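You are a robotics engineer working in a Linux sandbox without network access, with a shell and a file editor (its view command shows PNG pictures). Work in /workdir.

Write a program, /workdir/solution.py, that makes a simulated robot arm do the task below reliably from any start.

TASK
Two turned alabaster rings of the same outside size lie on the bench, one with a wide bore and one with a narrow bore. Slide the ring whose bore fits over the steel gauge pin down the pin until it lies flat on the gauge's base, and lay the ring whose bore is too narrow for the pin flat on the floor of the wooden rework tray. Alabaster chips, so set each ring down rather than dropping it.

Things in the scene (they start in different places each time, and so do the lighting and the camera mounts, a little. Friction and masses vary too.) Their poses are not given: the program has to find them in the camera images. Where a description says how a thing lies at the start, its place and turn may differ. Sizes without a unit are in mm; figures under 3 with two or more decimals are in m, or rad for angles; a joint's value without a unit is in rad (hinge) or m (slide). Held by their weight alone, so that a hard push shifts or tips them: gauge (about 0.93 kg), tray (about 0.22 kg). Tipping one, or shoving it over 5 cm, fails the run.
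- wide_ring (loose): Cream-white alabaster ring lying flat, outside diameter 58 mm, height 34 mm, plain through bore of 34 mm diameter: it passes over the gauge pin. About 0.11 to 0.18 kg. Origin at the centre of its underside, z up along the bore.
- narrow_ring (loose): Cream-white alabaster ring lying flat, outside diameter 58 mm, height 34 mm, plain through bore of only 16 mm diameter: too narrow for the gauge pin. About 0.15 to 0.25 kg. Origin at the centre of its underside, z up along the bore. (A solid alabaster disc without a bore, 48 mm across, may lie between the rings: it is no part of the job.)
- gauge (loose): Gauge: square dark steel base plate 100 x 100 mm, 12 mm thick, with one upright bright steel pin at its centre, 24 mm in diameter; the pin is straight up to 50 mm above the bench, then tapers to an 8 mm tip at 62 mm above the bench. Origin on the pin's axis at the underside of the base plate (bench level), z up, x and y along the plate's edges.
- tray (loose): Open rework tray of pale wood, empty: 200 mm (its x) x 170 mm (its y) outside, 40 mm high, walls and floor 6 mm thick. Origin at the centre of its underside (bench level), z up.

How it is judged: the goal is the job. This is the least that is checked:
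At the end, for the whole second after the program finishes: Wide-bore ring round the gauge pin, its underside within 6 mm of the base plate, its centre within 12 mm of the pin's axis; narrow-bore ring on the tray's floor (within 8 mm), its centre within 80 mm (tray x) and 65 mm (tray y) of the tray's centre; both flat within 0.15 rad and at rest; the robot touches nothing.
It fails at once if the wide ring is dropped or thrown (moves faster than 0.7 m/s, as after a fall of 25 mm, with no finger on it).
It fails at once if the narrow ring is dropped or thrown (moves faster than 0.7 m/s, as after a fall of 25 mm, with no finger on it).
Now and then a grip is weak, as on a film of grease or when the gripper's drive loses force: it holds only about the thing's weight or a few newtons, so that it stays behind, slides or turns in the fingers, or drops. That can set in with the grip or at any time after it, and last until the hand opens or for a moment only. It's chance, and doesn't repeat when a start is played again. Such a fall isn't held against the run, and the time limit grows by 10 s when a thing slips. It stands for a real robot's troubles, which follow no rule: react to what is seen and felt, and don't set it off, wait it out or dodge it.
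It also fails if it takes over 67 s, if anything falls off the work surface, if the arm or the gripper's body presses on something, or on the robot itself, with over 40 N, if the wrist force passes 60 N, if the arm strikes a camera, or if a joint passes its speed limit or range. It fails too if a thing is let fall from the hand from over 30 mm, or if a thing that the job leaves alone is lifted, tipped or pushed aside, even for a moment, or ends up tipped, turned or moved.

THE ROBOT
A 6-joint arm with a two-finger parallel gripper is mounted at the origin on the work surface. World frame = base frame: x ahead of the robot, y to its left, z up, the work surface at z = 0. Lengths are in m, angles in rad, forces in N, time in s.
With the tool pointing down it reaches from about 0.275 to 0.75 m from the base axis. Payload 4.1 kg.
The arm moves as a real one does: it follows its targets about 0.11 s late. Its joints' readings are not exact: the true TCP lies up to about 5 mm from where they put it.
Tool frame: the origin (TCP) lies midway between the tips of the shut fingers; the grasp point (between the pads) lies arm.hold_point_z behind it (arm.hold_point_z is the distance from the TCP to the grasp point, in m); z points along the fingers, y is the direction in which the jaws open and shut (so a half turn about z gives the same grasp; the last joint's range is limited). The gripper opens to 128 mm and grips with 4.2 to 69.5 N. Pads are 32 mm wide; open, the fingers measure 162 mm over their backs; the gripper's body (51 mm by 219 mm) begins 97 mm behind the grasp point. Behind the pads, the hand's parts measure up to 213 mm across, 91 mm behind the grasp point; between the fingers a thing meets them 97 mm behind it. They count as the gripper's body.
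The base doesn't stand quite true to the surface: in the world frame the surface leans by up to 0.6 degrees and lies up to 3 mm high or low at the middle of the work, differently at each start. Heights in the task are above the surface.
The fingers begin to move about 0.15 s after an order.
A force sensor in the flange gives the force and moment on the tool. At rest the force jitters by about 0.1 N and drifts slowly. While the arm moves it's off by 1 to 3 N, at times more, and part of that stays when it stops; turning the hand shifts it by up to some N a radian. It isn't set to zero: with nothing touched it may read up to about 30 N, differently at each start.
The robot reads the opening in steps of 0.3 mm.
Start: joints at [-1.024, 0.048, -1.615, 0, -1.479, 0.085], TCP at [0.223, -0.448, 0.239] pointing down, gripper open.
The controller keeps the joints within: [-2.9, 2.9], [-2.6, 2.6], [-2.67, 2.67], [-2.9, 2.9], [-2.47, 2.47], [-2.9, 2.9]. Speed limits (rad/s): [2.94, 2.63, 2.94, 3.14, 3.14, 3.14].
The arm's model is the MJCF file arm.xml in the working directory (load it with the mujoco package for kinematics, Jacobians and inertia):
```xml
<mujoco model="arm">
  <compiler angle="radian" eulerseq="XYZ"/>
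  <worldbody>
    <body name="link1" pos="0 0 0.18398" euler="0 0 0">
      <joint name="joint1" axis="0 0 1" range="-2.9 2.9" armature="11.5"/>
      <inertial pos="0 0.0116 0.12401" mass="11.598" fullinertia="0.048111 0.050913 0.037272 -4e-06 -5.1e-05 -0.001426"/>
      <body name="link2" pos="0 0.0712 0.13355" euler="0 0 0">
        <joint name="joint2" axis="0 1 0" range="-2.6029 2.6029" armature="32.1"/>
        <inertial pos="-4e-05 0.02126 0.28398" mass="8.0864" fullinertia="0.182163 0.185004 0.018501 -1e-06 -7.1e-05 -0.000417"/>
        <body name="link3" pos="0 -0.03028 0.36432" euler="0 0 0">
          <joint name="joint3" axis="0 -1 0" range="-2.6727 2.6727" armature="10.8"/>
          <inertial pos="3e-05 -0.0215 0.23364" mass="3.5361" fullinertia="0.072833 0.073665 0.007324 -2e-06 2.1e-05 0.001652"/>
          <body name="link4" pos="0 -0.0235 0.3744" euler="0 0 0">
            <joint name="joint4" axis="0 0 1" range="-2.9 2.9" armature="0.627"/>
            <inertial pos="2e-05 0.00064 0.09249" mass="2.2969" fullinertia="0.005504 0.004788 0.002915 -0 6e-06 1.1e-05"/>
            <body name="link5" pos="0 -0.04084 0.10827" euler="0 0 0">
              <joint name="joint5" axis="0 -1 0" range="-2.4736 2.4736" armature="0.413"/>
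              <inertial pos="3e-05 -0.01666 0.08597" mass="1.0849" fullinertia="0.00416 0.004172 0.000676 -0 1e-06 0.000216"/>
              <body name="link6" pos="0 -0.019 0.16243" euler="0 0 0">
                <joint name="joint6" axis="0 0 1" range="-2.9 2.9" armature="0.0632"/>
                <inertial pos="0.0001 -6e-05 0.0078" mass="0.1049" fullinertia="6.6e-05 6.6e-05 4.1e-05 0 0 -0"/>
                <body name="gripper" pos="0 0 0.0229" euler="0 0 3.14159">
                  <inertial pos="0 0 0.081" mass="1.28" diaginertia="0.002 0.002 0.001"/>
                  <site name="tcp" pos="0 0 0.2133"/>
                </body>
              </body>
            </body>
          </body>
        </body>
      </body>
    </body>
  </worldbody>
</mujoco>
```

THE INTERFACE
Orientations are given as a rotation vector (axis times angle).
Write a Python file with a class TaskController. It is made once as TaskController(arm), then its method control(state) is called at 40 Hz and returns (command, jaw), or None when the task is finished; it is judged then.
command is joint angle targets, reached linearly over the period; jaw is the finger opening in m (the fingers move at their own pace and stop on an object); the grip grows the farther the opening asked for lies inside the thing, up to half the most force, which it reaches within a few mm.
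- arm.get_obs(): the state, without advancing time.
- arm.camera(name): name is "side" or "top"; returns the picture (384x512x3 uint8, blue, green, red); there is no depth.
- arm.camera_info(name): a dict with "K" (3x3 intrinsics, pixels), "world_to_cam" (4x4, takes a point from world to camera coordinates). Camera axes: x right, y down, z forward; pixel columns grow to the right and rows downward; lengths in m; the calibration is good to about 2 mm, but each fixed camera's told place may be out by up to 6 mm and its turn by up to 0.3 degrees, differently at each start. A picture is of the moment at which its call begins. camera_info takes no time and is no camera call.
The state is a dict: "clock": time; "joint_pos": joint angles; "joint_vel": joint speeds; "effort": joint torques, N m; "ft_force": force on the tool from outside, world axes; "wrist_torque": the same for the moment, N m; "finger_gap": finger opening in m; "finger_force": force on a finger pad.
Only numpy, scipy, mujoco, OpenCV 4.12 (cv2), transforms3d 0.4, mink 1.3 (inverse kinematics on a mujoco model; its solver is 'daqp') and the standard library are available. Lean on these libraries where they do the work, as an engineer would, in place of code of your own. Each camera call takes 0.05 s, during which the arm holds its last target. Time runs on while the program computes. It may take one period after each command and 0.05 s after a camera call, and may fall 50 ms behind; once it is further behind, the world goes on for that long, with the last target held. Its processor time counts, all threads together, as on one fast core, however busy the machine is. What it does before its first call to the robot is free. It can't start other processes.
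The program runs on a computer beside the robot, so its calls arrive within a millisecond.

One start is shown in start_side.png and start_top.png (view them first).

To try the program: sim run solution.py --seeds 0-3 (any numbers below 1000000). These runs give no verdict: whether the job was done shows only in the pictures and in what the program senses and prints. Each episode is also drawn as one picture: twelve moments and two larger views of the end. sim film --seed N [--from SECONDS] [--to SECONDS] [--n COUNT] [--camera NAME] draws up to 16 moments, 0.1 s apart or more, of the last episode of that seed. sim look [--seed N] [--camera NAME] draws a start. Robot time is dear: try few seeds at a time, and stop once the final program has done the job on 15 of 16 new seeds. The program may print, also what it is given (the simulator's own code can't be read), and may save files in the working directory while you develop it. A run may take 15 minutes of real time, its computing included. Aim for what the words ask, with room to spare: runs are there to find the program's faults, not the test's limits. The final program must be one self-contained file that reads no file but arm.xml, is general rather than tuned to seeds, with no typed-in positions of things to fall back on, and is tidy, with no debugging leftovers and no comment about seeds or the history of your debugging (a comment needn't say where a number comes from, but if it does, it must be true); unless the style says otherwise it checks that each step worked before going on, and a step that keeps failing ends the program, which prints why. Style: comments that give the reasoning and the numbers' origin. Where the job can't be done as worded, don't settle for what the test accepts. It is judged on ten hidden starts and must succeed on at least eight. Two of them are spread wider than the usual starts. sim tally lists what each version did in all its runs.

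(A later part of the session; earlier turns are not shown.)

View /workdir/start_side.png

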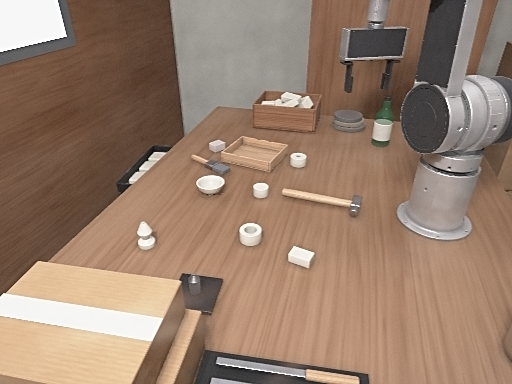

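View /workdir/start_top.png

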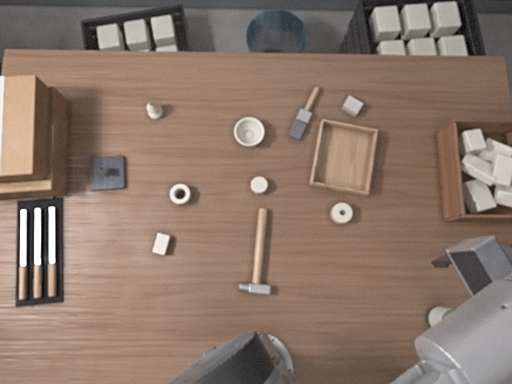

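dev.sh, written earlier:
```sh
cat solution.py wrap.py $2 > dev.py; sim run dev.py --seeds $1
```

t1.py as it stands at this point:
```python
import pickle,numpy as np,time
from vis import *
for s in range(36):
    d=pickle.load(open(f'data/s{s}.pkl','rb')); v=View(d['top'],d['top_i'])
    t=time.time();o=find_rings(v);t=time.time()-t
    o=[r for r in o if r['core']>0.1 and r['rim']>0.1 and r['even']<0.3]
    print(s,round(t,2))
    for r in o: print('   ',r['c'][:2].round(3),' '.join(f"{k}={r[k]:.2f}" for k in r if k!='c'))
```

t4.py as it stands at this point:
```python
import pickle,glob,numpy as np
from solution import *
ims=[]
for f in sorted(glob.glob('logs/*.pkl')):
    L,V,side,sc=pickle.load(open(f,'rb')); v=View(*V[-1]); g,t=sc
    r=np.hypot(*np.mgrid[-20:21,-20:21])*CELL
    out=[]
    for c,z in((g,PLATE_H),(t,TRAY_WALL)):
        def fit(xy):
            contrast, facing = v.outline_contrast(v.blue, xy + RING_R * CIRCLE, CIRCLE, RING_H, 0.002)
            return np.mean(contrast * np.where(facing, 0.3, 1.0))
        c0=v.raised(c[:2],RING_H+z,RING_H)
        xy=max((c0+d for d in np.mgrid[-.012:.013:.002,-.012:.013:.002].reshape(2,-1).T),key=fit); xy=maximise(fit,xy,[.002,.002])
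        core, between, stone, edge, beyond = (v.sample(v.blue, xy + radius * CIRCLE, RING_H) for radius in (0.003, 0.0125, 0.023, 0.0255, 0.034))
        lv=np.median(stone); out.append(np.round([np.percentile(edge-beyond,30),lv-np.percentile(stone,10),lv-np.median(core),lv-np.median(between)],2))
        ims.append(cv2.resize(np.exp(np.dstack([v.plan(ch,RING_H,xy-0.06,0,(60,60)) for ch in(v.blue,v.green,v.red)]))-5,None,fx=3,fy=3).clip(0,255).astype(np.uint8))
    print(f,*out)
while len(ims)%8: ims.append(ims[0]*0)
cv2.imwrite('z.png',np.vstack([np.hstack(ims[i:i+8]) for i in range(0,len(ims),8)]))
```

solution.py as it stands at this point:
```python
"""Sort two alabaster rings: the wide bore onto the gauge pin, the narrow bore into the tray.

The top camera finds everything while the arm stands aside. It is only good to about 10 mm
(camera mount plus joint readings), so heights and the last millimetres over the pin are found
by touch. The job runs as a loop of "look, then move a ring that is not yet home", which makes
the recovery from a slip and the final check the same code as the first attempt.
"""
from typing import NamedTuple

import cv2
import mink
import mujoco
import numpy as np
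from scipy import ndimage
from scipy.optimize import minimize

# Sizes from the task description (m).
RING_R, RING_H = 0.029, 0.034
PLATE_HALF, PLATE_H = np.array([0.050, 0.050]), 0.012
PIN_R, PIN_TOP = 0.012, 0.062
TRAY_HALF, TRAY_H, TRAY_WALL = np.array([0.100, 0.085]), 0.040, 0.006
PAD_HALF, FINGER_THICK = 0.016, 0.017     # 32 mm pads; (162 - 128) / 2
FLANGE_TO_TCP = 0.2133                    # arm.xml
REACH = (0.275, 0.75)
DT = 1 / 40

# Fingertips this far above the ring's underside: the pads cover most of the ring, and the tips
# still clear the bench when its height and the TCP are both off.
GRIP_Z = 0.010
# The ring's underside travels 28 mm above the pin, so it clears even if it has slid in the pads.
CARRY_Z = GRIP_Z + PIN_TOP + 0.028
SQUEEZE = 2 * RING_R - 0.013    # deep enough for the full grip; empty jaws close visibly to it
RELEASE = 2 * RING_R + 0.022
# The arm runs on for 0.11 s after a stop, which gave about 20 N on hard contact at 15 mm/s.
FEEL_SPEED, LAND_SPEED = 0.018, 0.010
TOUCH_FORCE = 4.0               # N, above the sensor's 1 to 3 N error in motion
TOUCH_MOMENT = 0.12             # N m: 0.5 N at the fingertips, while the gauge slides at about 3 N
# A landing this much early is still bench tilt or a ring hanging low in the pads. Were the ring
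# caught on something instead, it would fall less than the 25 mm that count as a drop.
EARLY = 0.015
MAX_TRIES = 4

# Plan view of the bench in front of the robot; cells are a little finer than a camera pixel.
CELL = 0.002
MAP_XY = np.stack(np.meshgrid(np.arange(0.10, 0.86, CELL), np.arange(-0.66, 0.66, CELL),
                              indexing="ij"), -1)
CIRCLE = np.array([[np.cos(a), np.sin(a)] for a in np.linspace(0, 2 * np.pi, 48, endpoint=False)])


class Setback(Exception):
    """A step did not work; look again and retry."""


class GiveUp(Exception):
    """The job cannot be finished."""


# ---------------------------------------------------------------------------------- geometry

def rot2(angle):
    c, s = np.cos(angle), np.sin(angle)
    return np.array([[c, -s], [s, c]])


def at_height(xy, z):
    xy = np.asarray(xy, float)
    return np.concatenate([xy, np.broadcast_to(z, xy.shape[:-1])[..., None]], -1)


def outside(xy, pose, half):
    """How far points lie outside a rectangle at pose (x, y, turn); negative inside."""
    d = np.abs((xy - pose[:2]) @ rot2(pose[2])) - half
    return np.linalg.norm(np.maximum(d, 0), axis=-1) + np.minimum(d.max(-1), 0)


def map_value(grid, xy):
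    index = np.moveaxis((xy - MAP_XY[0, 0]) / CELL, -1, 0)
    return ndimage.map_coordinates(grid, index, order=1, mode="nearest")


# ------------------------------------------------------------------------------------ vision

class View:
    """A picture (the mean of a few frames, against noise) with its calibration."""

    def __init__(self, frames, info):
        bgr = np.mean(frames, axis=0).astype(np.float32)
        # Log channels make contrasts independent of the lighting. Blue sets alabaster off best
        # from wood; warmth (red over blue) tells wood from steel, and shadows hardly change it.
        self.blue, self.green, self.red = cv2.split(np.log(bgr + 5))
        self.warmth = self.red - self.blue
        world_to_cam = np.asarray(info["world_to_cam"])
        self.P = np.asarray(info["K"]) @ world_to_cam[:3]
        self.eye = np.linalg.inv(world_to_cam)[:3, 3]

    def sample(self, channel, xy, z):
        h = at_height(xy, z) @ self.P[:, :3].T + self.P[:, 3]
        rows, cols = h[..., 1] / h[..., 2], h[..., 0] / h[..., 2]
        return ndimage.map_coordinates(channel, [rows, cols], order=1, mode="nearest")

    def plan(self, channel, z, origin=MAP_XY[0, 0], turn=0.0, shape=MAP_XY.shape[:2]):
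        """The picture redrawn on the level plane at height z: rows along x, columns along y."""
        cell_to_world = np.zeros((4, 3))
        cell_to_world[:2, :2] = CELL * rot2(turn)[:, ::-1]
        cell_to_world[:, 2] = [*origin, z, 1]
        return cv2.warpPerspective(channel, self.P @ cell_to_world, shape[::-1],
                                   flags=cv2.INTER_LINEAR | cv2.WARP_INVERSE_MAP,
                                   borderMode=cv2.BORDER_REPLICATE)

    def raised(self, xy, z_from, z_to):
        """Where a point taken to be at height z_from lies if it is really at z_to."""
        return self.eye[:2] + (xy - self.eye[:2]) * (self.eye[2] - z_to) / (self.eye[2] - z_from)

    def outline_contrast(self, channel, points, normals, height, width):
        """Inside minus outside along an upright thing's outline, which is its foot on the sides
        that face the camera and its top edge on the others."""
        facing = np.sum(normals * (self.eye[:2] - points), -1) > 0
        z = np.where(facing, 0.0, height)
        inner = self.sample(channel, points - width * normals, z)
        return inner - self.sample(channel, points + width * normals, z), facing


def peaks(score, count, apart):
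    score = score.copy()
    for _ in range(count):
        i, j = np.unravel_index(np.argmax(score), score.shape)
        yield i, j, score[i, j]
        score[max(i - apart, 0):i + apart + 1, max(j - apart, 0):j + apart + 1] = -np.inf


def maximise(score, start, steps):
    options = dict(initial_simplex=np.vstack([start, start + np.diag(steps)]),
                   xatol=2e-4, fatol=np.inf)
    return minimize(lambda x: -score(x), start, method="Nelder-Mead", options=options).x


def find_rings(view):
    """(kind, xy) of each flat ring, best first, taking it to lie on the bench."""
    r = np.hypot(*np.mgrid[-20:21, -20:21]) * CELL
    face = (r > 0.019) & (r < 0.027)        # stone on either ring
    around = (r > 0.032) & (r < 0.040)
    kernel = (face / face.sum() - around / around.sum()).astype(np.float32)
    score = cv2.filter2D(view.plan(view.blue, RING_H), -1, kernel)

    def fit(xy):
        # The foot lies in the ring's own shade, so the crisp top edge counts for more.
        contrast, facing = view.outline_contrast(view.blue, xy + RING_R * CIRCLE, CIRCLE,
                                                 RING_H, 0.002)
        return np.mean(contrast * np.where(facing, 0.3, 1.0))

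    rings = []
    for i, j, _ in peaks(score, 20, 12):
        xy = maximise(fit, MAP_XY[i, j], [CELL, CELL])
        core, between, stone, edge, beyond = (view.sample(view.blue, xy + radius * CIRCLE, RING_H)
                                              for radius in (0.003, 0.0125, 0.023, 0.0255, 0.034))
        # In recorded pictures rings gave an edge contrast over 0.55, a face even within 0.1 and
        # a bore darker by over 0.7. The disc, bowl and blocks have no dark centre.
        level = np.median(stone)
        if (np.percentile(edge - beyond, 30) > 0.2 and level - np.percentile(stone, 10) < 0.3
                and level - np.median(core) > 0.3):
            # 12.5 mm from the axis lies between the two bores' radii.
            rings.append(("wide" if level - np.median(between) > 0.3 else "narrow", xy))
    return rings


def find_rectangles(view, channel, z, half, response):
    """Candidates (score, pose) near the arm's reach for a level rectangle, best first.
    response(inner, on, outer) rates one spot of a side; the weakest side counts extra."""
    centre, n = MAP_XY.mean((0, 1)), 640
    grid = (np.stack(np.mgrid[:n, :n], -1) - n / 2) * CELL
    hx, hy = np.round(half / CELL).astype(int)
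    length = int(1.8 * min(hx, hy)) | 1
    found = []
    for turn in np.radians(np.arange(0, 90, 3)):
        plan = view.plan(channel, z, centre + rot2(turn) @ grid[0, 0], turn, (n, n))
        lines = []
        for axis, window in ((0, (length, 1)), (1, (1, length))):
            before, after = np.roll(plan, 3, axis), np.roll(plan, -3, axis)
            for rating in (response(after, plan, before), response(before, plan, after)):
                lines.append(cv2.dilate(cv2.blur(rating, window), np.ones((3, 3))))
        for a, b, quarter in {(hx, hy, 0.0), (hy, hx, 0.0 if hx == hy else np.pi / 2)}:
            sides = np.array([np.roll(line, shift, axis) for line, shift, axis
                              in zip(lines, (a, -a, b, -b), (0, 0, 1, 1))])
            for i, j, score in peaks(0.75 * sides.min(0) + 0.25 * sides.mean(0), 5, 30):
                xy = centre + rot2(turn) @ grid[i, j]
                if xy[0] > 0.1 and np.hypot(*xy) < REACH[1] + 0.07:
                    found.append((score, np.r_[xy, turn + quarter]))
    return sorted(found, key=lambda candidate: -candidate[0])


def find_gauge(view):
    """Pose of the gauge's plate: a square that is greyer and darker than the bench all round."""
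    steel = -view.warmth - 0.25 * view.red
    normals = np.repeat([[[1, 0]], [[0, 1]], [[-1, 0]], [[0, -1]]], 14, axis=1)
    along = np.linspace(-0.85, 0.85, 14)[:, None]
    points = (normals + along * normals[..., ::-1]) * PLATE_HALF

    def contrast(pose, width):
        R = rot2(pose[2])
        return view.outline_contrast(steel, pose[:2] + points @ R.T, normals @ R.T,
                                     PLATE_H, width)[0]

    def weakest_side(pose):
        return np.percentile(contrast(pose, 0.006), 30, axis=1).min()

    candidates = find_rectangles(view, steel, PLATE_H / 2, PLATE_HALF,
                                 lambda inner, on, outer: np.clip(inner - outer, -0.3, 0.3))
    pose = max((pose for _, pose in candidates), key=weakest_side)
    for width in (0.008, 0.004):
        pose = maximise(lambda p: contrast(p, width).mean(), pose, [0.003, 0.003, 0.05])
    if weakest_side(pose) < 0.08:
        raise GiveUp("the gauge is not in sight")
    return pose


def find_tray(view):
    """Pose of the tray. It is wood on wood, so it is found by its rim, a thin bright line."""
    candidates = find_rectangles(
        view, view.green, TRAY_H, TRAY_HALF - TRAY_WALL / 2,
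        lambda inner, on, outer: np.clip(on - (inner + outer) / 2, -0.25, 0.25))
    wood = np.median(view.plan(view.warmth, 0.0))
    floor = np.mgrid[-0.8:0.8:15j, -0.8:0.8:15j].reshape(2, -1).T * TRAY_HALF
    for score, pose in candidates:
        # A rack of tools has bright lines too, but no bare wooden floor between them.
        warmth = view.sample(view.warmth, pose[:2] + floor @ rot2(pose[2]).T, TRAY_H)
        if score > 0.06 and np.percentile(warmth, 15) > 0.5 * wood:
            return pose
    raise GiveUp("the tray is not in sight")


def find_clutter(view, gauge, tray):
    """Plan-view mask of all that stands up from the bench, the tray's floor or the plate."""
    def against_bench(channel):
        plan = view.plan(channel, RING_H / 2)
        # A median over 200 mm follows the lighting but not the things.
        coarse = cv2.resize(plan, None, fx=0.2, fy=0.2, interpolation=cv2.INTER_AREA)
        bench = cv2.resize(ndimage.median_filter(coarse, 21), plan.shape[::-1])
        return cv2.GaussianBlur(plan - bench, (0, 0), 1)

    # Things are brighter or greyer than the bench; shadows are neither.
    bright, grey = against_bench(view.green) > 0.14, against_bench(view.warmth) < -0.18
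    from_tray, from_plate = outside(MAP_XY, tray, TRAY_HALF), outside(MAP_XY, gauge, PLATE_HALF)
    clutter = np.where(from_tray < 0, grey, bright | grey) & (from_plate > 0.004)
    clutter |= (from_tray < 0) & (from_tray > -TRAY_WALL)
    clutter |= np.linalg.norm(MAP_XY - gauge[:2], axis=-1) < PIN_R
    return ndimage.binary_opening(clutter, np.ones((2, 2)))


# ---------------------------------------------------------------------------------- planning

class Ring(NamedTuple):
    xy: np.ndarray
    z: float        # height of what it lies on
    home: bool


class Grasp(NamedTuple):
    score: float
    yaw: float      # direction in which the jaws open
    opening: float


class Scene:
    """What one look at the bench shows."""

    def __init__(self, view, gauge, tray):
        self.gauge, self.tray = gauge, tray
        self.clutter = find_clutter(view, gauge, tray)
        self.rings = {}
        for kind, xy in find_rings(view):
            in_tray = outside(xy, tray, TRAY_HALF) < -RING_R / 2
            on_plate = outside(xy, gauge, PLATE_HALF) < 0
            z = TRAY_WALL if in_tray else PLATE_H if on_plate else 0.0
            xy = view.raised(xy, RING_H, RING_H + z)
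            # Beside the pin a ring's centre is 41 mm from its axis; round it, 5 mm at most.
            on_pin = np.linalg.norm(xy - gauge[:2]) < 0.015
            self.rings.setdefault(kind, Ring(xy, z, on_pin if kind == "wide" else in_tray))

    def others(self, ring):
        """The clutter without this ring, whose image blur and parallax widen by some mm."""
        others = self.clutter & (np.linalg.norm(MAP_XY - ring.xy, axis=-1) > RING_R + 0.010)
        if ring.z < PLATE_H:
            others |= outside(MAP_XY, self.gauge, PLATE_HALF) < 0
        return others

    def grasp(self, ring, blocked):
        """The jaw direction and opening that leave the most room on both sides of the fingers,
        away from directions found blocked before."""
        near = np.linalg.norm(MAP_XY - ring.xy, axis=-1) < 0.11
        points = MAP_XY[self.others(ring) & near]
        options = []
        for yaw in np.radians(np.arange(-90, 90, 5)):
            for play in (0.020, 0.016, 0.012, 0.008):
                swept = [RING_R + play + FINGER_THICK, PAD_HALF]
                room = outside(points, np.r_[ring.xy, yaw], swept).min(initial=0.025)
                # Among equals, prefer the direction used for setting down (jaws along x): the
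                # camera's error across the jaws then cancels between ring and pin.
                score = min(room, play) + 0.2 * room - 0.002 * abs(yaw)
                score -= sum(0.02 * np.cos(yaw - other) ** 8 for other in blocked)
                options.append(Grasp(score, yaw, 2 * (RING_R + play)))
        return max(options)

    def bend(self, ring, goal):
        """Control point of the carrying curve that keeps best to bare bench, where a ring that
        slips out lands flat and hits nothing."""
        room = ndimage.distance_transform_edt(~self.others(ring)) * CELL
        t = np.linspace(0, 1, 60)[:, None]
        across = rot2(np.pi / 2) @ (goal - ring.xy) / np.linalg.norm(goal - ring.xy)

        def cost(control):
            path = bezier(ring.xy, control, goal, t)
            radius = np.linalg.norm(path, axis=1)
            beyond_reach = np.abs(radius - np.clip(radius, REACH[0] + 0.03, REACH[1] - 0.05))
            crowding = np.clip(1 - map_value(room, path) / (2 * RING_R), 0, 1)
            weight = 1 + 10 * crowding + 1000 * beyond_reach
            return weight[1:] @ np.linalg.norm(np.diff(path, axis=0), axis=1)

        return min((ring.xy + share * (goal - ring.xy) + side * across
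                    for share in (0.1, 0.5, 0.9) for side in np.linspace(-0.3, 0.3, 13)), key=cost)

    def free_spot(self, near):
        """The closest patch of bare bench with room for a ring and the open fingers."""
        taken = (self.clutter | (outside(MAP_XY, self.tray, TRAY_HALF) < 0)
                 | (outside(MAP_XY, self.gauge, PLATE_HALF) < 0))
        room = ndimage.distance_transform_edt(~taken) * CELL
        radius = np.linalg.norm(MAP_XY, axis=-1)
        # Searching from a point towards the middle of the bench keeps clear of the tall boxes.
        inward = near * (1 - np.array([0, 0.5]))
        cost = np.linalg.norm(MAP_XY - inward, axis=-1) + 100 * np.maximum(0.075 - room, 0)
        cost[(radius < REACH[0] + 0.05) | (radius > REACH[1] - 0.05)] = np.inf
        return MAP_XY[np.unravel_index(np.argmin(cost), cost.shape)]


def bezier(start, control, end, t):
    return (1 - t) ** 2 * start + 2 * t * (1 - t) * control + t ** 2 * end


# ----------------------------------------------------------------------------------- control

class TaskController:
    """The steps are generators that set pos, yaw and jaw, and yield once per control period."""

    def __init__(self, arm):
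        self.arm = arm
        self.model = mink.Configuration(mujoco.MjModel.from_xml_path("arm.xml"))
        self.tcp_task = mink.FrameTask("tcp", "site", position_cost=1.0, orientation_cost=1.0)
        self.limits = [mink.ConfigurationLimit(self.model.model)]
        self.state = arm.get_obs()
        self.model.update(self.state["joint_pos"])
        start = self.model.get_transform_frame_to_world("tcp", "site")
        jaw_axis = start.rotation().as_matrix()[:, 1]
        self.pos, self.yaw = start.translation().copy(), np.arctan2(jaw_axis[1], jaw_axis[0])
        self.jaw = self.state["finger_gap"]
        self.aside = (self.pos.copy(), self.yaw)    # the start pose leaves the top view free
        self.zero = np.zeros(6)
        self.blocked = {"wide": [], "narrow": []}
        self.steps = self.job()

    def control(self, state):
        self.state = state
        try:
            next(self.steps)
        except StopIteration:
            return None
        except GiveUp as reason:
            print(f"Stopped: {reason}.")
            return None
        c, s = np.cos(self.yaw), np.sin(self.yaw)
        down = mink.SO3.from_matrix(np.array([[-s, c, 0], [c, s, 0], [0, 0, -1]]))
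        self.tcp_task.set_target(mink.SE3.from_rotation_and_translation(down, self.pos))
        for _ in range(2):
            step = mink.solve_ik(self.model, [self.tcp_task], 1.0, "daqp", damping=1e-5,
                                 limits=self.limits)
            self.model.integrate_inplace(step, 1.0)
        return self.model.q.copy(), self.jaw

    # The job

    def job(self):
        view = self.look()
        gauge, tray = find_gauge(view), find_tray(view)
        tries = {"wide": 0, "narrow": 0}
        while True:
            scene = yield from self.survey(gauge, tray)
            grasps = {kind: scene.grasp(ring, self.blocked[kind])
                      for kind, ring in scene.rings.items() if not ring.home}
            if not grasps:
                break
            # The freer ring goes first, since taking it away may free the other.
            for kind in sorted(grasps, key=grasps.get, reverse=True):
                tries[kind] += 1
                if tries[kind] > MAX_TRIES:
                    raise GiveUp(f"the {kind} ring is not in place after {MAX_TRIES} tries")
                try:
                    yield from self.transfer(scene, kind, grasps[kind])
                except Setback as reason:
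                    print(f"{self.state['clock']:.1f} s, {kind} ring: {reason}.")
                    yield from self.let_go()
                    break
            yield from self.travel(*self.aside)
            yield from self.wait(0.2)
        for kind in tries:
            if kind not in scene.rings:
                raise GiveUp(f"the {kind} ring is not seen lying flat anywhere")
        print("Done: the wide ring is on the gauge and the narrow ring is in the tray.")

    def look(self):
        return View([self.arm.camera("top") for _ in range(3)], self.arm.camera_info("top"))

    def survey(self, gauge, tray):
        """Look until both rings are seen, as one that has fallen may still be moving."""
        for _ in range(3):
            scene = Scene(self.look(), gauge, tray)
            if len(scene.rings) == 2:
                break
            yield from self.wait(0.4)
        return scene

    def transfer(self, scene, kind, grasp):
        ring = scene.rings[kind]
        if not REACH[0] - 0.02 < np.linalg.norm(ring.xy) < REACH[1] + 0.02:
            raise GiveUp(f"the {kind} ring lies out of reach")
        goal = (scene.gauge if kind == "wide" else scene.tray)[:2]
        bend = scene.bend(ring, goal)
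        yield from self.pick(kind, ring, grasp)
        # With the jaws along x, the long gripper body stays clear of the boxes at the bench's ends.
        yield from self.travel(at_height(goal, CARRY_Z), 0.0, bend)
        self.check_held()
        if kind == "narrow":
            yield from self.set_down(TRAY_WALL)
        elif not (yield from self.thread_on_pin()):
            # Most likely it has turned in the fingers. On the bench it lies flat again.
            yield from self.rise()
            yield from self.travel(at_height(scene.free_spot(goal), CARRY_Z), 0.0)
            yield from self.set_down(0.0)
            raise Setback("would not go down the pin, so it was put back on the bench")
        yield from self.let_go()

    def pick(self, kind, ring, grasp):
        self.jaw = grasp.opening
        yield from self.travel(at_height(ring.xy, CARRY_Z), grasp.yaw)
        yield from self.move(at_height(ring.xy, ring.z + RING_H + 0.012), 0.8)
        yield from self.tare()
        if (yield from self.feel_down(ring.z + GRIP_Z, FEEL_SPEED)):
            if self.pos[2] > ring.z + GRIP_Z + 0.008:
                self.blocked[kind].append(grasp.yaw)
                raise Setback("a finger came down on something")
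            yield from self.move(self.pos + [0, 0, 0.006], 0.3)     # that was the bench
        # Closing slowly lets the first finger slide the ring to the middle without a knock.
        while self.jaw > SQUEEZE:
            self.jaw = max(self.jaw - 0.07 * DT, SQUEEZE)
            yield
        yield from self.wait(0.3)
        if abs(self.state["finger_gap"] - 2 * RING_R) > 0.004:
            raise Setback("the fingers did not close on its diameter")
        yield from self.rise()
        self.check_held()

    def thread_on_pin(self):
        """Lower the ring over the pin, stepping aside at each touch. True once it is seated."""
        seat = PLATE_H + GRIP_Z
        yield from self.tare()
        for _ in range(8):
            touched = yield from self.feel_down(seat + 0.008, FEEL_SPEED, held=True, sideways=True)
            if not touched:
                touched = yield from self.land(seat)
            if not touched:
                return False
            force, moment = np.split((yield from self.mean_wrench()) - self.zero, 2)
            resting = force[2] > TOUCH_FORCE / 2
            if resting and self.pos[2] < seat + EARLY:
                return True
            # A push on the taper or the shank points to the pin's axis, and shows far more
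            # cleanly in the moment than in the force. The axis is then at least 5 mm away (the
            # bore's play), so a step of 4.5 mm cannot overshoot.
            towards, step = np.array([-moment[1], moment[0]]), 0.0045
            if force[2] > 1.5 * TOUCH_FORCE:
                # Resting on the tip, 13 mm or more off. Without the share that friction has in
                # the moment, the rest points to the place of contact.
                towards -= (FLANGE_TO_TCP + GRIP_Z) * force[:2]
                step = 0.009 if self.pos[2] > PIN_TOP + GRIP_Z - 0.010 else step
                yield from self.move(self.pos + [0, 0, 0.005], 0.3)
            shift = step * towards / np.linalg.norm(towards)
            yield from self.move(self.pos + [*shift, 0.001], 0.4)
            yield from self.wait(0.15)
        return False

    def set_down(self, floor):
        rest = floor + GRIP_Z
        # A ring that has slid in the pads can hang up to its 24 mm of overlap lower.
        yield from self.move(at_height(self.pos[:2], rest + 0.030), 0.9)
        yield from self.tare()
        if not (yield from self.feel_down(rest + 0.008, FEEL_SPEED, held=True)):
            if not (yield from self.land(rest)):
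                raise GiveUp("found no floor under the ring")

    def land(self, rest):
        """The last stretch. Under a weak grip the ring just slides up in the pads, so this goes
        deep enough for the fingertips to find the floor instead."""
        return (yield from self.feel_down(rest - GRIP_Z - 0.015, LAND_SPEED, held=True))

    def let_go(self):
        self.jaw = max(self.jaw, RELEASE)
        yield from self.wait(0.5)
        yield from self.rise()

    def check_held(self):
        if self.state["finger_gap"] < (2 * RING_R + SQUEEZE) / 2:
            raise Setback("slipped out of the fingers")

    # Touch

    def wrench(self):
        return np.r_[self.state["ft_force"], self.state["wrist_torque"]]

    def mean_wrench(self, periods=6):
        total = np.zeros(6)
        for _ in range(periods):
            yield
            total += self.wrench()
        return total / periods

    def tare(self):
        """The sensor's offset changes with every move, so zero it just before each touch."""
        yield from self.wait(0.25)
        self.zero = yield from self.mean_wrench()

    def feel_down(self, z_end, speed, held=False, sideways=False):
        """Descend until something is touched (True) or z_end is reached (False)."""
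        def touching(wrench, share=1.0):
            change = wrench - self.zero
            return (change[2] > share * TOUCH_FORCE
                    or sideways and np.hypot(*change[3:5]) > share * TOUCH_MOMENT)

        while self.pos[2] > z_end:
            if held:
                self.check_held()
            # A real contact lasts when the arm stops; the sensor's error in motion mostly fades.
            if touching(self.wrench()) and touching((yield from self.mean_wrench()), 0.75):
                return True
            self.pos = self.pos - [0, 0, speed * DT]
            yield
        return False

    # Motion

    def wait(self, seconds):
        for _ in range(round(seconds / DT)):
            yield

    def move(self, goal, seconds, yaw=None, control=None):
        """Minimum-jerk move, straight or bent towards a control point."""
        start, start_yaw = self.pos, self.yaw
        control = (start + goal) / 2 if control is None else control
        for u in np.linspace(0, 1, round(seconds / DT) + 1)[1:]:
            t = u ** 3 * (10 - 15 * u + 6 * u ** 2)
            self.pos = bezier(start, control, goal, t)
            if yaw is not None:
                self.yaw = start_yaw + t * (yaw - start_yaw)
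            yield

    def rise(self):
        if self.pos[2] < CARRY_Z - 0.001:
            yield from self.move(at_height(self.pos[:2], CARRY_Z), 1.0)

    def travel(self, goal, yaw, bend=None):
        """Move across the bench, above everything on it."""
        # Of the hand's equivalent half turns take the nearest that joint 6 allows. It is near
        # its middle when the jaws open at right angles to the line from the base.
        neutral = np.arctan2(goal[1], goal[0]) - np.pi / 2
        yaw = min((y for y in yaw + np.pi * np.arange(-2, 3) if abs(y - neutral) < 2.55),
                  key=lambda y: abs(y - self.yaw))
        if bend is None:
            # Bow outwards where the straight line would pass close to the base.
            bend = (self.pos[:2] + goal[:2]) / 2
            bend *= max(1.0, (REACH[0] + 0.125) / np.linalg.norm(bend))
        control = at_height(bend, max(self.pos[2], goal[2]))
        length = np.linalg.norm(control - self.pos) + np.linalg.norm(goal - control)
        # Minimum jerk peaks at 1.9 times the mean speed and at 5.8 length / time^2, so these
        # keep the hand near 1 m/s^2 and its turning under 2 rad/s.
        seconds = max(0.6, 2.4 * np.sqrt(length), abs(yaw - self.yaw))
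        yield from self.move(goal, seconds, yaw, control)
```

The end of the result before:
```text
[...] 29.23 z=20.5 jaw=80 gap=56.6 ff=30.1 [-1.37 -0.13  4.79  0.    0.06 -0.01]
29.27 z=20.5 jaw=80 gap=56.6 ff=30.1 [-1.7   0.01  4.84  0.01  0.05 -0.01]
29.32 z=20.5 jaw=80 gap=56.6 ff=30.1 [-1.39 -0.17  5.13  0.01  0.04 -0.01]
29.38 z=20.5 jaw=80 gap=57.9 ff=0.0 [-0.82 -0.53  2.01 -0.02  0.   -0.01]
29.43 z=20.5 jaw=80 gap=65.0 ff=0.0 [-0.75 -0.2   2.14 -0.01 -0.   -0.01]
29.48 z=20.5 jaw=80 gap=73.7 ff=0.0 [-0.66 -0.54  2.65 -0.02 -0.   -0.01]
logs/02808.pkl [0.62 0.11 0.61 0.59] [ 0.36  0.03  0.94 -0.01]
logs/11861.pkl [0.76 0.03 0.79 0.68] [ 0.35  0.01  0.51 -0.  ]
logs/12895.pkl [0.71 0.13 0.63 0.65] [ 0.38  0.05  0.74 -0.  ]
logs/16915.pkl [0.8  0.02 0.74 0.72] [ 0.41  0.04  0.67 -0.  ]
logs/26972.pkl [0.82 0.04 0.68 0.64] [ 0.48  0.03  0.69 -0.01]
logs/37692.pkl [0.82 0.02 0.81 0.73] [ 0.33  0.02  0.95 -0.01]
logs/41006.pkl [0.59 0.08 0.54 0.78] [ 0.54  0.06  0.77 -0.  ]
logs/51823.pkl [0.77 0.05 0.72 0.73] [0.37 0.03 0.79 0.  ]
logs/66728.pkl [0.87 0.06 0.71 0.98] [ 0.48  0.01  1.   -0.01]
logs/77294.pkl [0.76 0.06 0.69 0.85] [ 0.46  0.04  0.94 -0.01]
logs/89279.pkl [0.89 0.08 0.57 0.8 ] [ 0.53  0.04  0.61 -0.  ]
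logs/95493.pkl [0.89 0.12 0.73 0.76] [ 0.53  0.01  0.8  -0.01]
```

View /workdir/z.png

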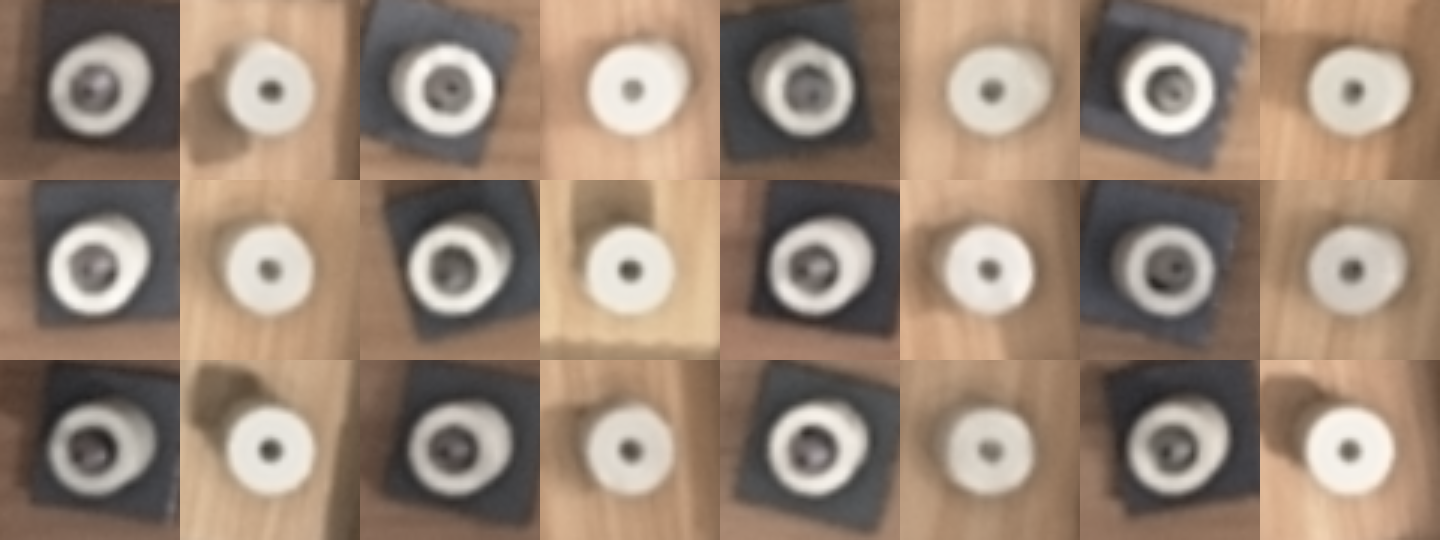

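```bash
cd /workdir; python - <<'E'
s=open('solution.py').read()
def rep(a,b):
    global s
    assert s.count(a)==1,a
    s=s.replace(a,b)
rep('''    face = (r > 0.019) & (r < 0.027)        # stone on either ring
    around = (r > 0.032) & (r < 0.040)
    kernel = (face / face.sum() - around / around.sum()).astype(np.float32)
    score = cv2.filter2D(view.plan(view.blue, RING_H), -1, kernel)
''','''    plan = view.plan(view.blue, RING_H)
    # Either ring is a bright face between a darker bore and darker surroundings.
    bore, face, around = (cv2.filter2D(plan, -1, (zone / zone.sum()).astype(np.float32)) for zone
                          in (r < 0.005, (r > 0.019) & (r < 0.027), (r > 0.032) & (r < 0.040)))
    score = face - np.maximum(bore, around)
''')
rep("peaks(score, 20, 12)","peaks(score, 12, 12)")
rep('''        # In recorded pictures rings gave an edge contrast over 0.55, a face even within 0.1 and
        # a bore darker by over 0.7. The disc, bowl and blocks have no dark centre.
''','''        # On bench, plate and tray alike, rings measured an edge contrast over 0.3, a face even
        # within 0.15 and a bore darker by over 0.5. Disc, bowl and blocks have no dark centre.
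''')
rep('''EARLY = 0.015
''','''EARLY = 0.018
''')
rep('''RELEASE = 2 * RING_R + 0.022
''','''FIRM = 0.9 * 69.5 / 2           # N; a sound grip reaches half the gripper's greatest force
RELEASE = 2 * RING_R + 0.022
''')
rep('''        # Closing slowly lets the first finger slide the ring to the middle without a knock.
        while self.jaw > SQUEEZE:
            self.jaw = max(self.jaw - 0.07 * DT, SQUEEZE)
            yield
        yield from self.wait(0.3)
        if abs(self.state["finger_gap"] - 2 * RING_R) > 0.004:
            raise Setback("the fingers did not close on its diameter")
        yield from self.rise()
        self.check_held()
''','''        yield from self.grip()
        if self.state["finger_force"] < FIRM:
            # Better to take hold afresh while the ring still stands than to lose it in the air.
            print(f"{self.state['clock']:.1f} s, {kind} ring: the grip feels weak, gripping again.")
            self.jaw = min(RELEASE, grasp.opening)
            yield from self.wait(0.5)
            yield from self.grip()
        yield from self.rise()
        self.check_held()

    def grip(self):
        # Closing slowly lets the first finger slide the ring to the middle without a knock.
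        while self.jaw > SQUEEZE:
            self.jaw = max(self.jaw - 0.07 * DT, SQUEEZE)
            yield
        yield from self.wait(0.3)       # the fingers start 0.15 s late
        if abs(self.state["finger_gap"] - 2 * RING_R) > 0.004:
            raise Setback("the fingers did not close on its diameter")
''')
a=s.index("        seat = PLATE_H + GRIP_Z\n"); b=s.index("    def set_down")
s=s[:a]+'''        seat, tip = PLATE_H + GRIP_Z, PIN_TOP + GRIP_Z
        jams = 0
        yield from self.tare()
        for _ in range(8):
            touched = yield from self.feel_down(seat + 0.008, FEEL_SPEED, held=True, sideways=True)
            if not touched and not (yield from self.land(seat)):
                return False
            force, moment = np.split((yield from self.mean_wrench()) - self.zero, 2)
            if force[2] > TOUCH_FORCE / 2 and self.pos[2] < seat + EARLY:
                return True
            # A push on the taper or the shank points to the pin's axis, and shows far more
            # cleanly in the moment than in the force. The axis is then at least 5 mm away (the
            # bore's play), so a step of 4.5 mm cannot overshoot.
            towards, step = np.array([-moment[1], moment[0]]), 0.0045
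            if force[2] > 1.5 * TOUCH_FORCE:
                # The ring bears down on something. Without the share that the sideways force has
                # in the moment, the rest points to the place of contact.
                towards -= (FLANGE_TO_TCP + GRIP_Z) * force[:2]
                if self.pos[2] > tip - 0.006:
                    step = 0.009        # on the tip, whose axis is then 13 mm or more away
                elif self.pos[2] < tip - 0.016:
                    jams += 1           # below the 12 mm taper nothing should stop a level ring
                    if jams == 2:
                        return False
                yield from self.move(self.pos + [0, 0, 0.005], 0.3)
            shift = step * towards / np.linalg.norm(towards)
            yield from self.move(self.pos + [*shift, 0.001], 0.4)
            yield from self.wait(0.15)
        return False

'''+s[b:]
open('solution.py','w').write(s)
E
cat > t5.py <<'E'
import pickle,glob,numpy as np
from solution import *
bad=0
for s in range(36):
    d=pickle.load(open(f'data/s{s}.pkl','rb')); r=find_rings(View(d['top'],d['top_i']))
    if sorted(k for k,_ in r)!=['narrow','wide']: print(s,r)
for f in sorted(glob.glob('logs/*.pkl')):
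    L,V,side,sc=pickle.load(open(f,'rb'))
    for v in V:
        r=find_rings(View(*v))
        if sorted(k for k,_ in r)!=['narrow','wide']: print(f,r)
    o=[];p=None
    for i,l in enumerate(L):
        if l['jaw']<=SQUEEZE and L[i-10]['jaw']<=SQUEEZE:
            c=round(l['finger_force']/4)
            if c!=p: o.append(f"{l['clock']:.1f}:{l['finger_force']:.0f}@{l['pos'][2]*1e3:.0f}")
            p=c
        else: p=None
    print(f,*o)
E
python t5.py
cat > inj_off.py <<'E'

_B2=TaskController
class TaskController(_B2):
    def thread_on_pin(s):
        a=int(s.id)%7; d=0.018*np.array([np.cos(a),np.sin(a),0]); p=s.pos.copy()
        yield from s.move(s.pos+d,0.6)
        r=yield from super().thread_on_pin()
        print('  injected',(d*1e3).round(),'final offset',((s.pos-p)*1e3).round(1)[:2],r)
        return r
E
bash dev.sh 12-15 inj_off.py
```

```text
logs/02808.pkl 7.0:35@10 22.6:8@10 22.6:5@10 23.2:0@59 33.1:35@10 37.7:27@26 37.7:23@26 37.8:22@25
logs/11861.pkl 7.0:35@10 20.6:35@10
logs/12895.pkl [('wide', array([0.53157697, 0.41106802]))]
logs/12895.pkl [('wide', array([0.53162012, 0.41111865]))]
logs/12895.pkl [('wide', array([0.53162012, 0.41111865]))]
logs/12895.pkl 7.0:35@10 20.3:35@10
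logs/16915.pkl 6.6:35@10 19.6:30@10
logs/26972.pkl 7.2:35@10 20.4:35@10
logs/37692.pkl 6.8:34@10 15.5:34@19 23.3:35@10
logs/41006.pkl 7.3:35@10 21.2:35@10 21.6:33@34 21.7:30@38
logs/51823.pkl 7.1:35@10 22.4:35@10
logs/66728.pkl 7.5:35@10 20.7:35@10
logs/77294.pkl 6.9:35@10 22.0:35@10
logs/89279.pkl 7.2:35@10 20.7:35@10
logs/95493.pkl 6.9:11@10 6.9:6@10 7.5:0@55 16.8:35@10 30.4:35@10
seed 12: ran (38.58 s, 0.75 s of it while the program computed)
  peaks (forces smoothed over 0.04 s; joint_speed as a share of its limit): {'wrist_N': 20.33, 'joint_speed': 0.55}
  printed:
      0.0 see {'wide': ([0.557, -0.13], 0.0, False, ''), 'narrow': ([0.492, 0.242], 0.0, False, '')}
      12.8 touch z=66.7 end=30 [-4.45 -1.09 21.03 -0.66  0.53 -0.04]
      14.3 touch z=66.4 end=30 [-1.38 -1.   11.94 -0.39  0.1  -0.  ]
      15.8 touch z=65.2 end=30 [ 0.59  2.09  1.12  0.49 -0.18  0.  ]
      17.2 touch z=57.6 end=30 [ 1.14  1.47  1.31  0.44 -0.28  0.  ]
      20.8 touch z=17.8 end=-3 [-2.310e+00 -1.140e+00  1.509e+01 -4.300e-01  3.500e-01  1.000e-02]
      injected [-18.   3.   0.] final offset [-0.2 -1.1] True
      34.0 touch z=17.0 end=-9 [-1.35  3.44 18.63  0.56  0.78 -0.02]
      37.0 see {'wide': ([0.543, 0.396], 0.012, True, [-0.0, -1.0]), 'narrow': ([0.412, -0.372], 0.006, True, [2.0, 1.0])}
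    Done: the wide ring is on the gauge and the narrow ring is in the tray.
    id 91990 max q6 2.29
seed 13: ran (37.33 s, 0.75 s of it while the program computed)
  peaks (forces smoothed over 0.04 s; joint_speed as a share of its limit): {'wrist_N': 18.64, 'joint_speed': 0.63}
  printed:
      0.0 see {'wide': ([0.427, 0.129], 0.0, False, ''), 'narrow': ([0.416, -0.235], 0.0, False, '')}
      12.4 touch z=68.5 end=30 [-4.69  1.71 19.36 -0.11  1.44 -0.13]
      14.1 touch z=64.6 end=30 [-2.26 -2.39  3.02 -0.61  0.68 -0.03]
      15.4 touch z=57.5 end=30 [-0.33 -0.7  -0.04 -0.27  0.16 -0.01]
      18.9 touch z=19.4 end=-3 [-2.58 -1.04 16.3  -0.33  0.82 -0.03]
      injected [10. 15.  0.] final offset [-1.5  1.2] True
      32.4 touch z=13.2 end=-9 [-2.13  2.31 18.48  0.54  0.76 -0.02]
      35.7 see {'wide': ([0.66, 0.26], 0.012, True, [3.0, 3.0]), 'narrow': ([0.596, -0.281], 0.006, True, [6.0, 5.0])}
    Done: the wide ring is on the gauge and the narrow ring is in the tray.
    id 66053 max q6 2.07
seed 14: ran (37.33 s, 0.8 s of it while the program computed)
  peaks (forces smoothed over 0.04 s; joint_speed as a share of its limit): {'wrist_N': 21.04, 'joint_speed': 0.5}
  printed:
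      0.0 see {'wide': ([0.471, -0.116], 0.0, False, ''), 'narrow': ([0.614, 0.228], 0.0, False, '')}
      10.5 finger force 14.0 gap 58.1 z 95
      10.6 finger force 34.6 gap 56.6 z 94
      11.8 touch z=74.3 end=30 [-2.69  1.95 14.17  0.1   0.58 -0.05]
      13.7 touch z=67.3 end=30 [ 2.26 -2.24  2.62 -0.55 -0.41  0.  ]
      17.1 touch z=25.3 end=-3 [-1.5   2.3  15.64  0.41  0.13  0.02]
      injected [-7. 16.  0.] final offset [-4.6  3.8] True
      31.3 touch z=13.2 end=-9 [-4.   -2.93 22.24 -1.03  1.26 -0.03]
      35.7 see {'wide': ([0.564, -0.415], 0.012, True, [-1.0, 3.0]), 'narrow': ([0.425, 0.274], 0.006, True, [-5.0, 3.0])}
    Done: the wide ring is on the gauge and the narrow ring is in the tray.
    id 14513 max q6 1.42
seed 15: ran (39.94 s, 0.77 s of it while the program computed)
  peaks (forces smoothed over 0.04 s; joint_speed as a share of its limit): {'wrist_N': 23.39, 'joint_speed': 0.74}
  printed:
      0.0 see {'wide': ([0.581, 0.02], 0.0, False, ''), 'narrow': ([0.427, 0.125], 0.0, False, '')}
      12.9 touch z=65.8 end=30 [-2.13  4.25 24.45  0.95  1.07 -0.11]
      14.4 touch z=65.5 end=30 [-1.48  2.74 21.68  0.55  0.7  -0.07]
      16.1 touch z=62.0 end=30 [-4.2  -0.7   4.41 -0.17  0.98 -0.02]
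      17.4 touch z=54.5 end=30 [-2.14 -0.92  0.42 -0.07  0.46 -0.02]
      21.0 touch z=16.8 end=-3 [-2.32  1.93 18.23  0.52  0.82 -0.04]
      injected [18.  0.  0.] final offset [ 0.1 -1.2] True
      34.4 touch z=16.7 end=-9 [-4.25 -3.54 19.29 -0.79  0.7  -0.05]
      38.4 see {'narrow': ([0.425, 0.41], 0.006, True, [-3.0, -0.0]), 'wide': ([0.45, -0.415], 0.012, True, [2.0, -0.0])}
    Done: the wide ring is on the gauge and the narrow ring is in the tray.
    id 60025 max q6 2.41
seed 12 drawn, picture: /workdir/pics/film_57_12.png
seed 13 drawn, picture: /workdir/pics/film_57_13.png
seed 14 drawn, picture: /workdir/pics/film_57_14.png
seed 15 drawn, picture: /workdir/pics/film_57_15.png
4 run
```

```bash
cd /workdir; cat > t6.py <<'E'
import pickle,numpy as np
from solution import *
L,V,side,sc=pickle.load(open('logs/12895.pkl','rb')); view=View(*V[-1])
r = np.hypot(*np.mgrid[-20:21, -20:21]) * CELL
plan = view.plan(view.blue, RING_H)
bore, face, around = (cv2.filter2D(plan, -1, (zone / zone.sum()).astype(np.float32)) for zone in (r < 0.005, (r > 0.019) & (r < 0.027), (r > 0.032) & (r < 0.040)))
score = face - np.maximum(bore, around)
def fit(xy):
    contrast, facing = view.outline_contrast(view.blue, xy + RING_R * CIRCLE, CIRCLE, RING_H, 0.002)
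    return np.mean(contrast * np.where(facing, 0.3, 1.0))
print(sc[1])
for i,j,s in peaks(score,30,12):
    xy=maximise(fit,MAP_XY[i,j],[CELL,CELL])
    core, between, stone, edge, beyond = (view.sample(view.blue, xy + radius * CIRCLE, RING_H) for radius in (0.003, 0.0125, 0.023, 0.0255, 0.034))
    lv=np.median(stone)
    print(MAP_XY[i,j].round(3),xy.round(3),round(s,2),np.round([np.percentile(edge-beyond,30),lv-np.percentile(stone,10),lv-np.median(core),lv-np.median(between)],2))
E
python t6.py
```

```text
[ 0.47247361 -0.43124808  3.08923278]
[0.422 0.6  ] [0.42  0.602] 0.81 [0.04 1.61 1.7  1.21]
[0.418 0.638] [0.414 0.641] 0.72 [-0.06  1.72  1.82  1.41]
[0.212 0.658] [0.212 0.662] 0.67 [-0.    0.49  0.07  0.1 ]
[0.312 0.59 ] [0.315 0.592] 0.67 [-0.    1.84  1.89  1.52]
[0.268 0.658] [0.274 0.679] 0.67 [-0.04  1.51 -0.07 -0.03]
[0.218 0.58 ] [0.22  0.585] 0.63 [-0.05  1.39  1.44  1.2 ]
[0.216 0.62 ] [0.217 0.623] 0.61 [0.02 1.54 1.63 0.99]
[0.242 0.658] [0.242 0.657] 0.6 [-0.04  0.44  1.13  0.04]
[0.338 0.592] [0.331 0.593] 0.6 [-0.05  1.93  1.7   1.55]
[0.532 0.41 ] [0.532 0.411] 0.59 [0.71 0.13 0.63 0.65]
[0.364 0.594] [0.363 0.597] 0.56 [-0.07  1.76  2.    1.51]
[0.396 0.598] [0.4 0.6] 0.52 [-0.02  1.86  1.71  1.4 ]
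[0.242 0.622] [0.234 0.625] 0.46 [-0.09  1.7   1.75  0.89]
[0.298 0.626] [0.298 0.629] 0.45 [-0.11  2.02  1.9   1.58]
[0.286 0.586] [0.274 0.59 ] 0.44 [-0.1   1.55  1.64  0.99]
[ 0.474 -0.43 ] [ 0.476 -0.435] 0.43 [ 0.37  0.05  0.74 -0.  ]
[0.422 0.564] [0.423 0.563] 0.42 [-0.06  0.73  0.87  0.7 ]
[0.272 0.624] [0.275 0.628] 0.42 [-0.07  1.5   1.6   0.88]
[0.392 0.638] [0.389 0.639] 0.41 [-0.11  1.86  1.8   1.42]
[0.244 0.584] [0.242 0.587] 0.39 [-0.06  1.64  1.63  1.13]
[0.224 0.546] [0.22  0.544] 0.33 [-0.1   0.84  1.09  0.76]
[ 0.232 -0.004] [ 0.231 -0.003] 0.32 [-0.03  0.87  0.5   0.06]
[0.376 0.56 ] [0.378 0.558] 0.28 [-0.1   0.6   0.74  0.55]
[0.242 0.026] [0.242 0.023] 0.27 [-0.01  0.53  0.39 -0.08]
[0.312 0.554] [0.311 0.552] 0.27 [-0.11  0.7   0.81  0.66]
[ 0.488 -0.498] [ 0.488 -0.496] 0.26 [-0.04  0.2   0.35  0.06]
[0.278 0.552] [0.282 0.551] 0.25 [-0.12  0.78  0.97  0.67]
[ 0.402 -0.364] [ 0.405 -0.374] 0.25 [-0.01  0.28  0.08  0.16]
[ 0.546 -0.5  ] [ 0.544 -0.5  ] 0.24 [0.02 0.2  0.3  0.09]
[0.366 0.636] [0.372 0.636] 0.24 [-0.07  1.79  1.65  1.34]
```

```bash
cd /workdir; python - <<'E'
s=open('solution.py').read()
def rep(a,b):
    global s
    assert s.count(a)==1,a
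    s=s.replace(a,b)
rep('''    # Either ring is a bright face between a darker bore and darker surroundings.
    bore, face, around = (cv2.filter2D(plan, -1, (zone / zone.sum()).astype(np.float32)) for zone
                          in (r < 0.005, (r > 0.019) & (r < 0.027), (r > 0.032) & (r < 0.040)))
''','''    # Either ring is a face, bright all the way round, between a darker bore and darker ground.
    face = cv2.erode(plan, ((r > 0.021) & (r < 0.025)).astype(np.uint8))
    bore, around = (cv2.filter2D(plan, -1, (zone / zone.sum()).astype(np.float32))
                    for zone in (r < 0.005, (r > 0.032) & (r < 0.040)))
''')
rep('''                if self.pos[2] > tip - 0.006:
''','''                if self.pos[2] > tip - 0.009:
''')
rep("elif self.pos[2] < tip - 0.016:","elif self.pos[2] < tip - 0.018:")
open('solution.py','w').write(s)
E
python t5.py | grep -v '@'
cat > t6.py <<'E'
import pickle,glob,numpy as np
from solution import *
vs=[(d['top'],d['top_i']) for d in (pickle.load(open(f'data/s{s}.pkl','rb')) for s in range(36))]+[pickle.load(open(f,'rb'))[1][-1] for f in glob.glob('logs/*.pkl')]
r = np.hypot(*np.mgrid[-20:21, -20:21]) * CELL
o=[]
for v in vs:
    view=View(*v); plan = view.plan(view.blue, RING_H)
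    face = cv2.erode(plan, ((r > 0.021) & (r < 0.025)).astype(np.uint8))
    bore, around = (cv2.filter2D(plan, -1, (zone / zone.sum()).astype(np.float32)) for zone in (r < 0.005, (r > 0.032) & (r < 0.040)))
    o.append([s for _,_,s in peaks(face-np.maximum(bore,around),4,12)])
print(np.min(o,0),np.max(o,0))
E
python t6.py
cat > inj_tilt.py <<'E'

_B2=TaskController
class TaskController(_B2):
    """First grasp of the wide ring made with the hand tilted about the jaw axis, or high up."""
    tilt=0.0; once=False
    def control(s,st):
        if s.tilt and not hasattr(s,'_st'):
            s._st=s.tcp_task.set_target
            s.tcp_task.set_target=lambda T: s._st(T@mink.SE3.from_rotation(mink.SO3.from_y_radians(s.tilt)))
        return super().control(st)
    def pick(s,kind,ring,grasp):
        s.inj = kind=='wide' and not s.once
        s.once|=s.inj
        yield from super().pick(kind,ring,grasp)
        if s.inj:
            t0=s.tilt
            for u in np.linspace(1,0,30): s.tilt=t0*u; yield
    def grip(s):
        if s.inj and not s.tilt and s.pos[2]<0.015:
            a=MODE
            print('  inject',a)
            if a<0.1: yield from s.move(s.pos+[0,0,a],0.6)
            else:
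                yield from s.move(s.pos+[0,0,0.006],0.3)
                for u in np.linspace(0,1,40): s.tilt=a*(3*u*u-2*u**3); yield
        yield from super().grip()
E
for p in "16 0.017" "17 0.2" "19 0.5"; do set -- $p; (cat inj_tilt.py; echo "MODE=$2") > inj.py; bash dev.sh $1 inj.py; done
```

```text
[ 0.44658947  0.35471678 -0.0011754  -0.00567675] [0.981184   0.8840523  0.04601097 0.03051138]
seed 16: ran (34.53 s, 0.98 s of it while the program computed)
  peaks (forces smoothed over 0.04 s; joint_speed as a share of its limit): {'wrist_N': 24.52, 'joint_speed': 0.66}
  printed:
      0.0 see {'narrow': ([0.473, -0.101], 0.0, False, ''), 'wide': ([0.444, 0.16], 0.0, False, '')}
      12.9 touch z=15.0 end=-9 [-2.690e+00  1.490e+00  1.768e+01  5.200e-01  7.400e-01  1.000e-02]
      inject 0.017
      25.8 touch z=73.9 end=30 [ 1.34  1.93 -0.28  0.27 -0.42 -0.01]
      28.9 touch z=35.7 end=30 [-3.680e+00 -8.700e-01  2.174e+01 -3.200e-01  1.180e+00 -2.000e-02]
      32.9 see {'wide': ([0.56, 0.286], 0.012, True, [1.0, 3.0]), 'narrow': ([0.583, -0.266], 0.006, True, [-1.0, 0.0])}
    Done: the wide ring is on the gauge and the narrow ring is in the tray.
    id 71142 max q6 2.11
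seed 16 drawn, picture: /workdir/pics/film_58_16.png
1 run
seed 17: ran (37.86 s, 0.66 s of it while the program computed)
  peaks (forces smoothed over 0.04 s; joint_speed as a share of its limit): {'wrist_N': 17.11, 'joint_speed': 0.7}
  printed:
      0.0 see {'narrow': ([0.488, 0.142], 0.0, False, ''), 'wide': ([0.392, -0.213], 0.0, False, '')}
      14.3 touch z=10.0 end=-9 [-2.45  3.55 18.45  0.56  0.8  -0.05]
      inject 0.2
      28.2 touch z=76.1 end=30 [ 1.56 -0.9   2.83 -0.29 -0.58  0.02]
      30.8 touch z=45.6 end=30 [ 1.64  1.34  1.26  0.46 -0.31  0.03]
      32.2 touch z=37.2 end=30 [-2.08  1.31 11.29  0.06  0.29 -0.02]
      36.3 see {'wide': ([0.513, 0.361], 0.012, True, [-1.0, 4.0]), 'narrow': ([0.418, -0.405], 0.006, True, [-4.0, 3.0])}
    Done: the wide ring is on the gauge and the narrow ring is in the tray.
    id 96552 max q6 2.25
seed 17 drawn, picture: /workdir/pics/film_59_17.png
1 run
seed 19: ran (64.21 s, 0.98 s of it while the program computed)
  peaks (forces smoothed over 0.04 s; joint_speed as a share of its limit): {'wrist_N': 20.89, 'joint_speed': 0.74}
  printed:
      0.0 see {'wide': ([0.509, 0.255], 0.0, False, ''), 'narrow': ([0.54, -0.202], 0.0, False, '')}
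      inject 0.5
      14.1 touch z=82.0 end=30 [-0.25 -3.1   3.04 -0.87  0.19  0.01]
      15.4 touch z=75.3 end=30 [ 0.2  -3.    3.37 -0.7   0.22 -0.01]
      17.4 touch z=55.2 end=30 [-1.39  0.78  0.13  0.12  0.22  0.  ]
      19.0 touch z=43.6 end=30 [-0.97  3.54  5.31  0.71  0.29 -0.01]
      19.8 touch z=44.6 end=30 [ 0.46 -3.    0.58 -0.58 -0.05 -0.01]
      20.7 touch z=45.6 end=30 [ 1.76  2.04  0.68  0.47 -0.2  -0.02]
      21.5 touch z=46.6 end=30 [-0.2  -2.3  -0.53 -0.52  0.2  -0.02]
      22.4 touch z=47.6 end=30 [ 1.97  1.95  0.04  0.5  -0.2  -0.02]
      27.4 touch z=27.0 end=18 [-2.72  5.15 22.86  0.65  0.63 -0.05]
    27.4 s, wide ring: would not go down the pin, so it was put back on the bench.
      30.6 see {'wide': ([0.447, -0.162], 0.0, False, ''), 'narrow': ([0.54, -0.202], 0.0, False, '')}
      42.0 touch z=59.5 end=30 [-3.13 -0.02  3.4  -0.27  0.9  -0.01]
      45.5 touch z=19.6 end=-3 [-2.12  3.5  17.97  0.64  0.65 -0.02]
      53.7 finger force 22.3 gap 56.6 z 100
      53.8 finger force 34.8 gap 56.3 z 100
      58.5 touch z=20.2 end=-9 [-3.17 -2.27 19.53 -0.78  0.34 -0.08]
      62.5 see {'wide': ([0.497, -0.363], 0.012, True, [3.0, 3.0]), 'narrow': ([0.412, 0.41], 0.006, True, [-1.0, 1.0])}
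    Done: the wide ring is on the gauge and the narrow ring is in the tray.
    id 86780 max q6 2.46
seed 19 drawn, picture: /workdir/pics/film_60_19.png
1 run
```

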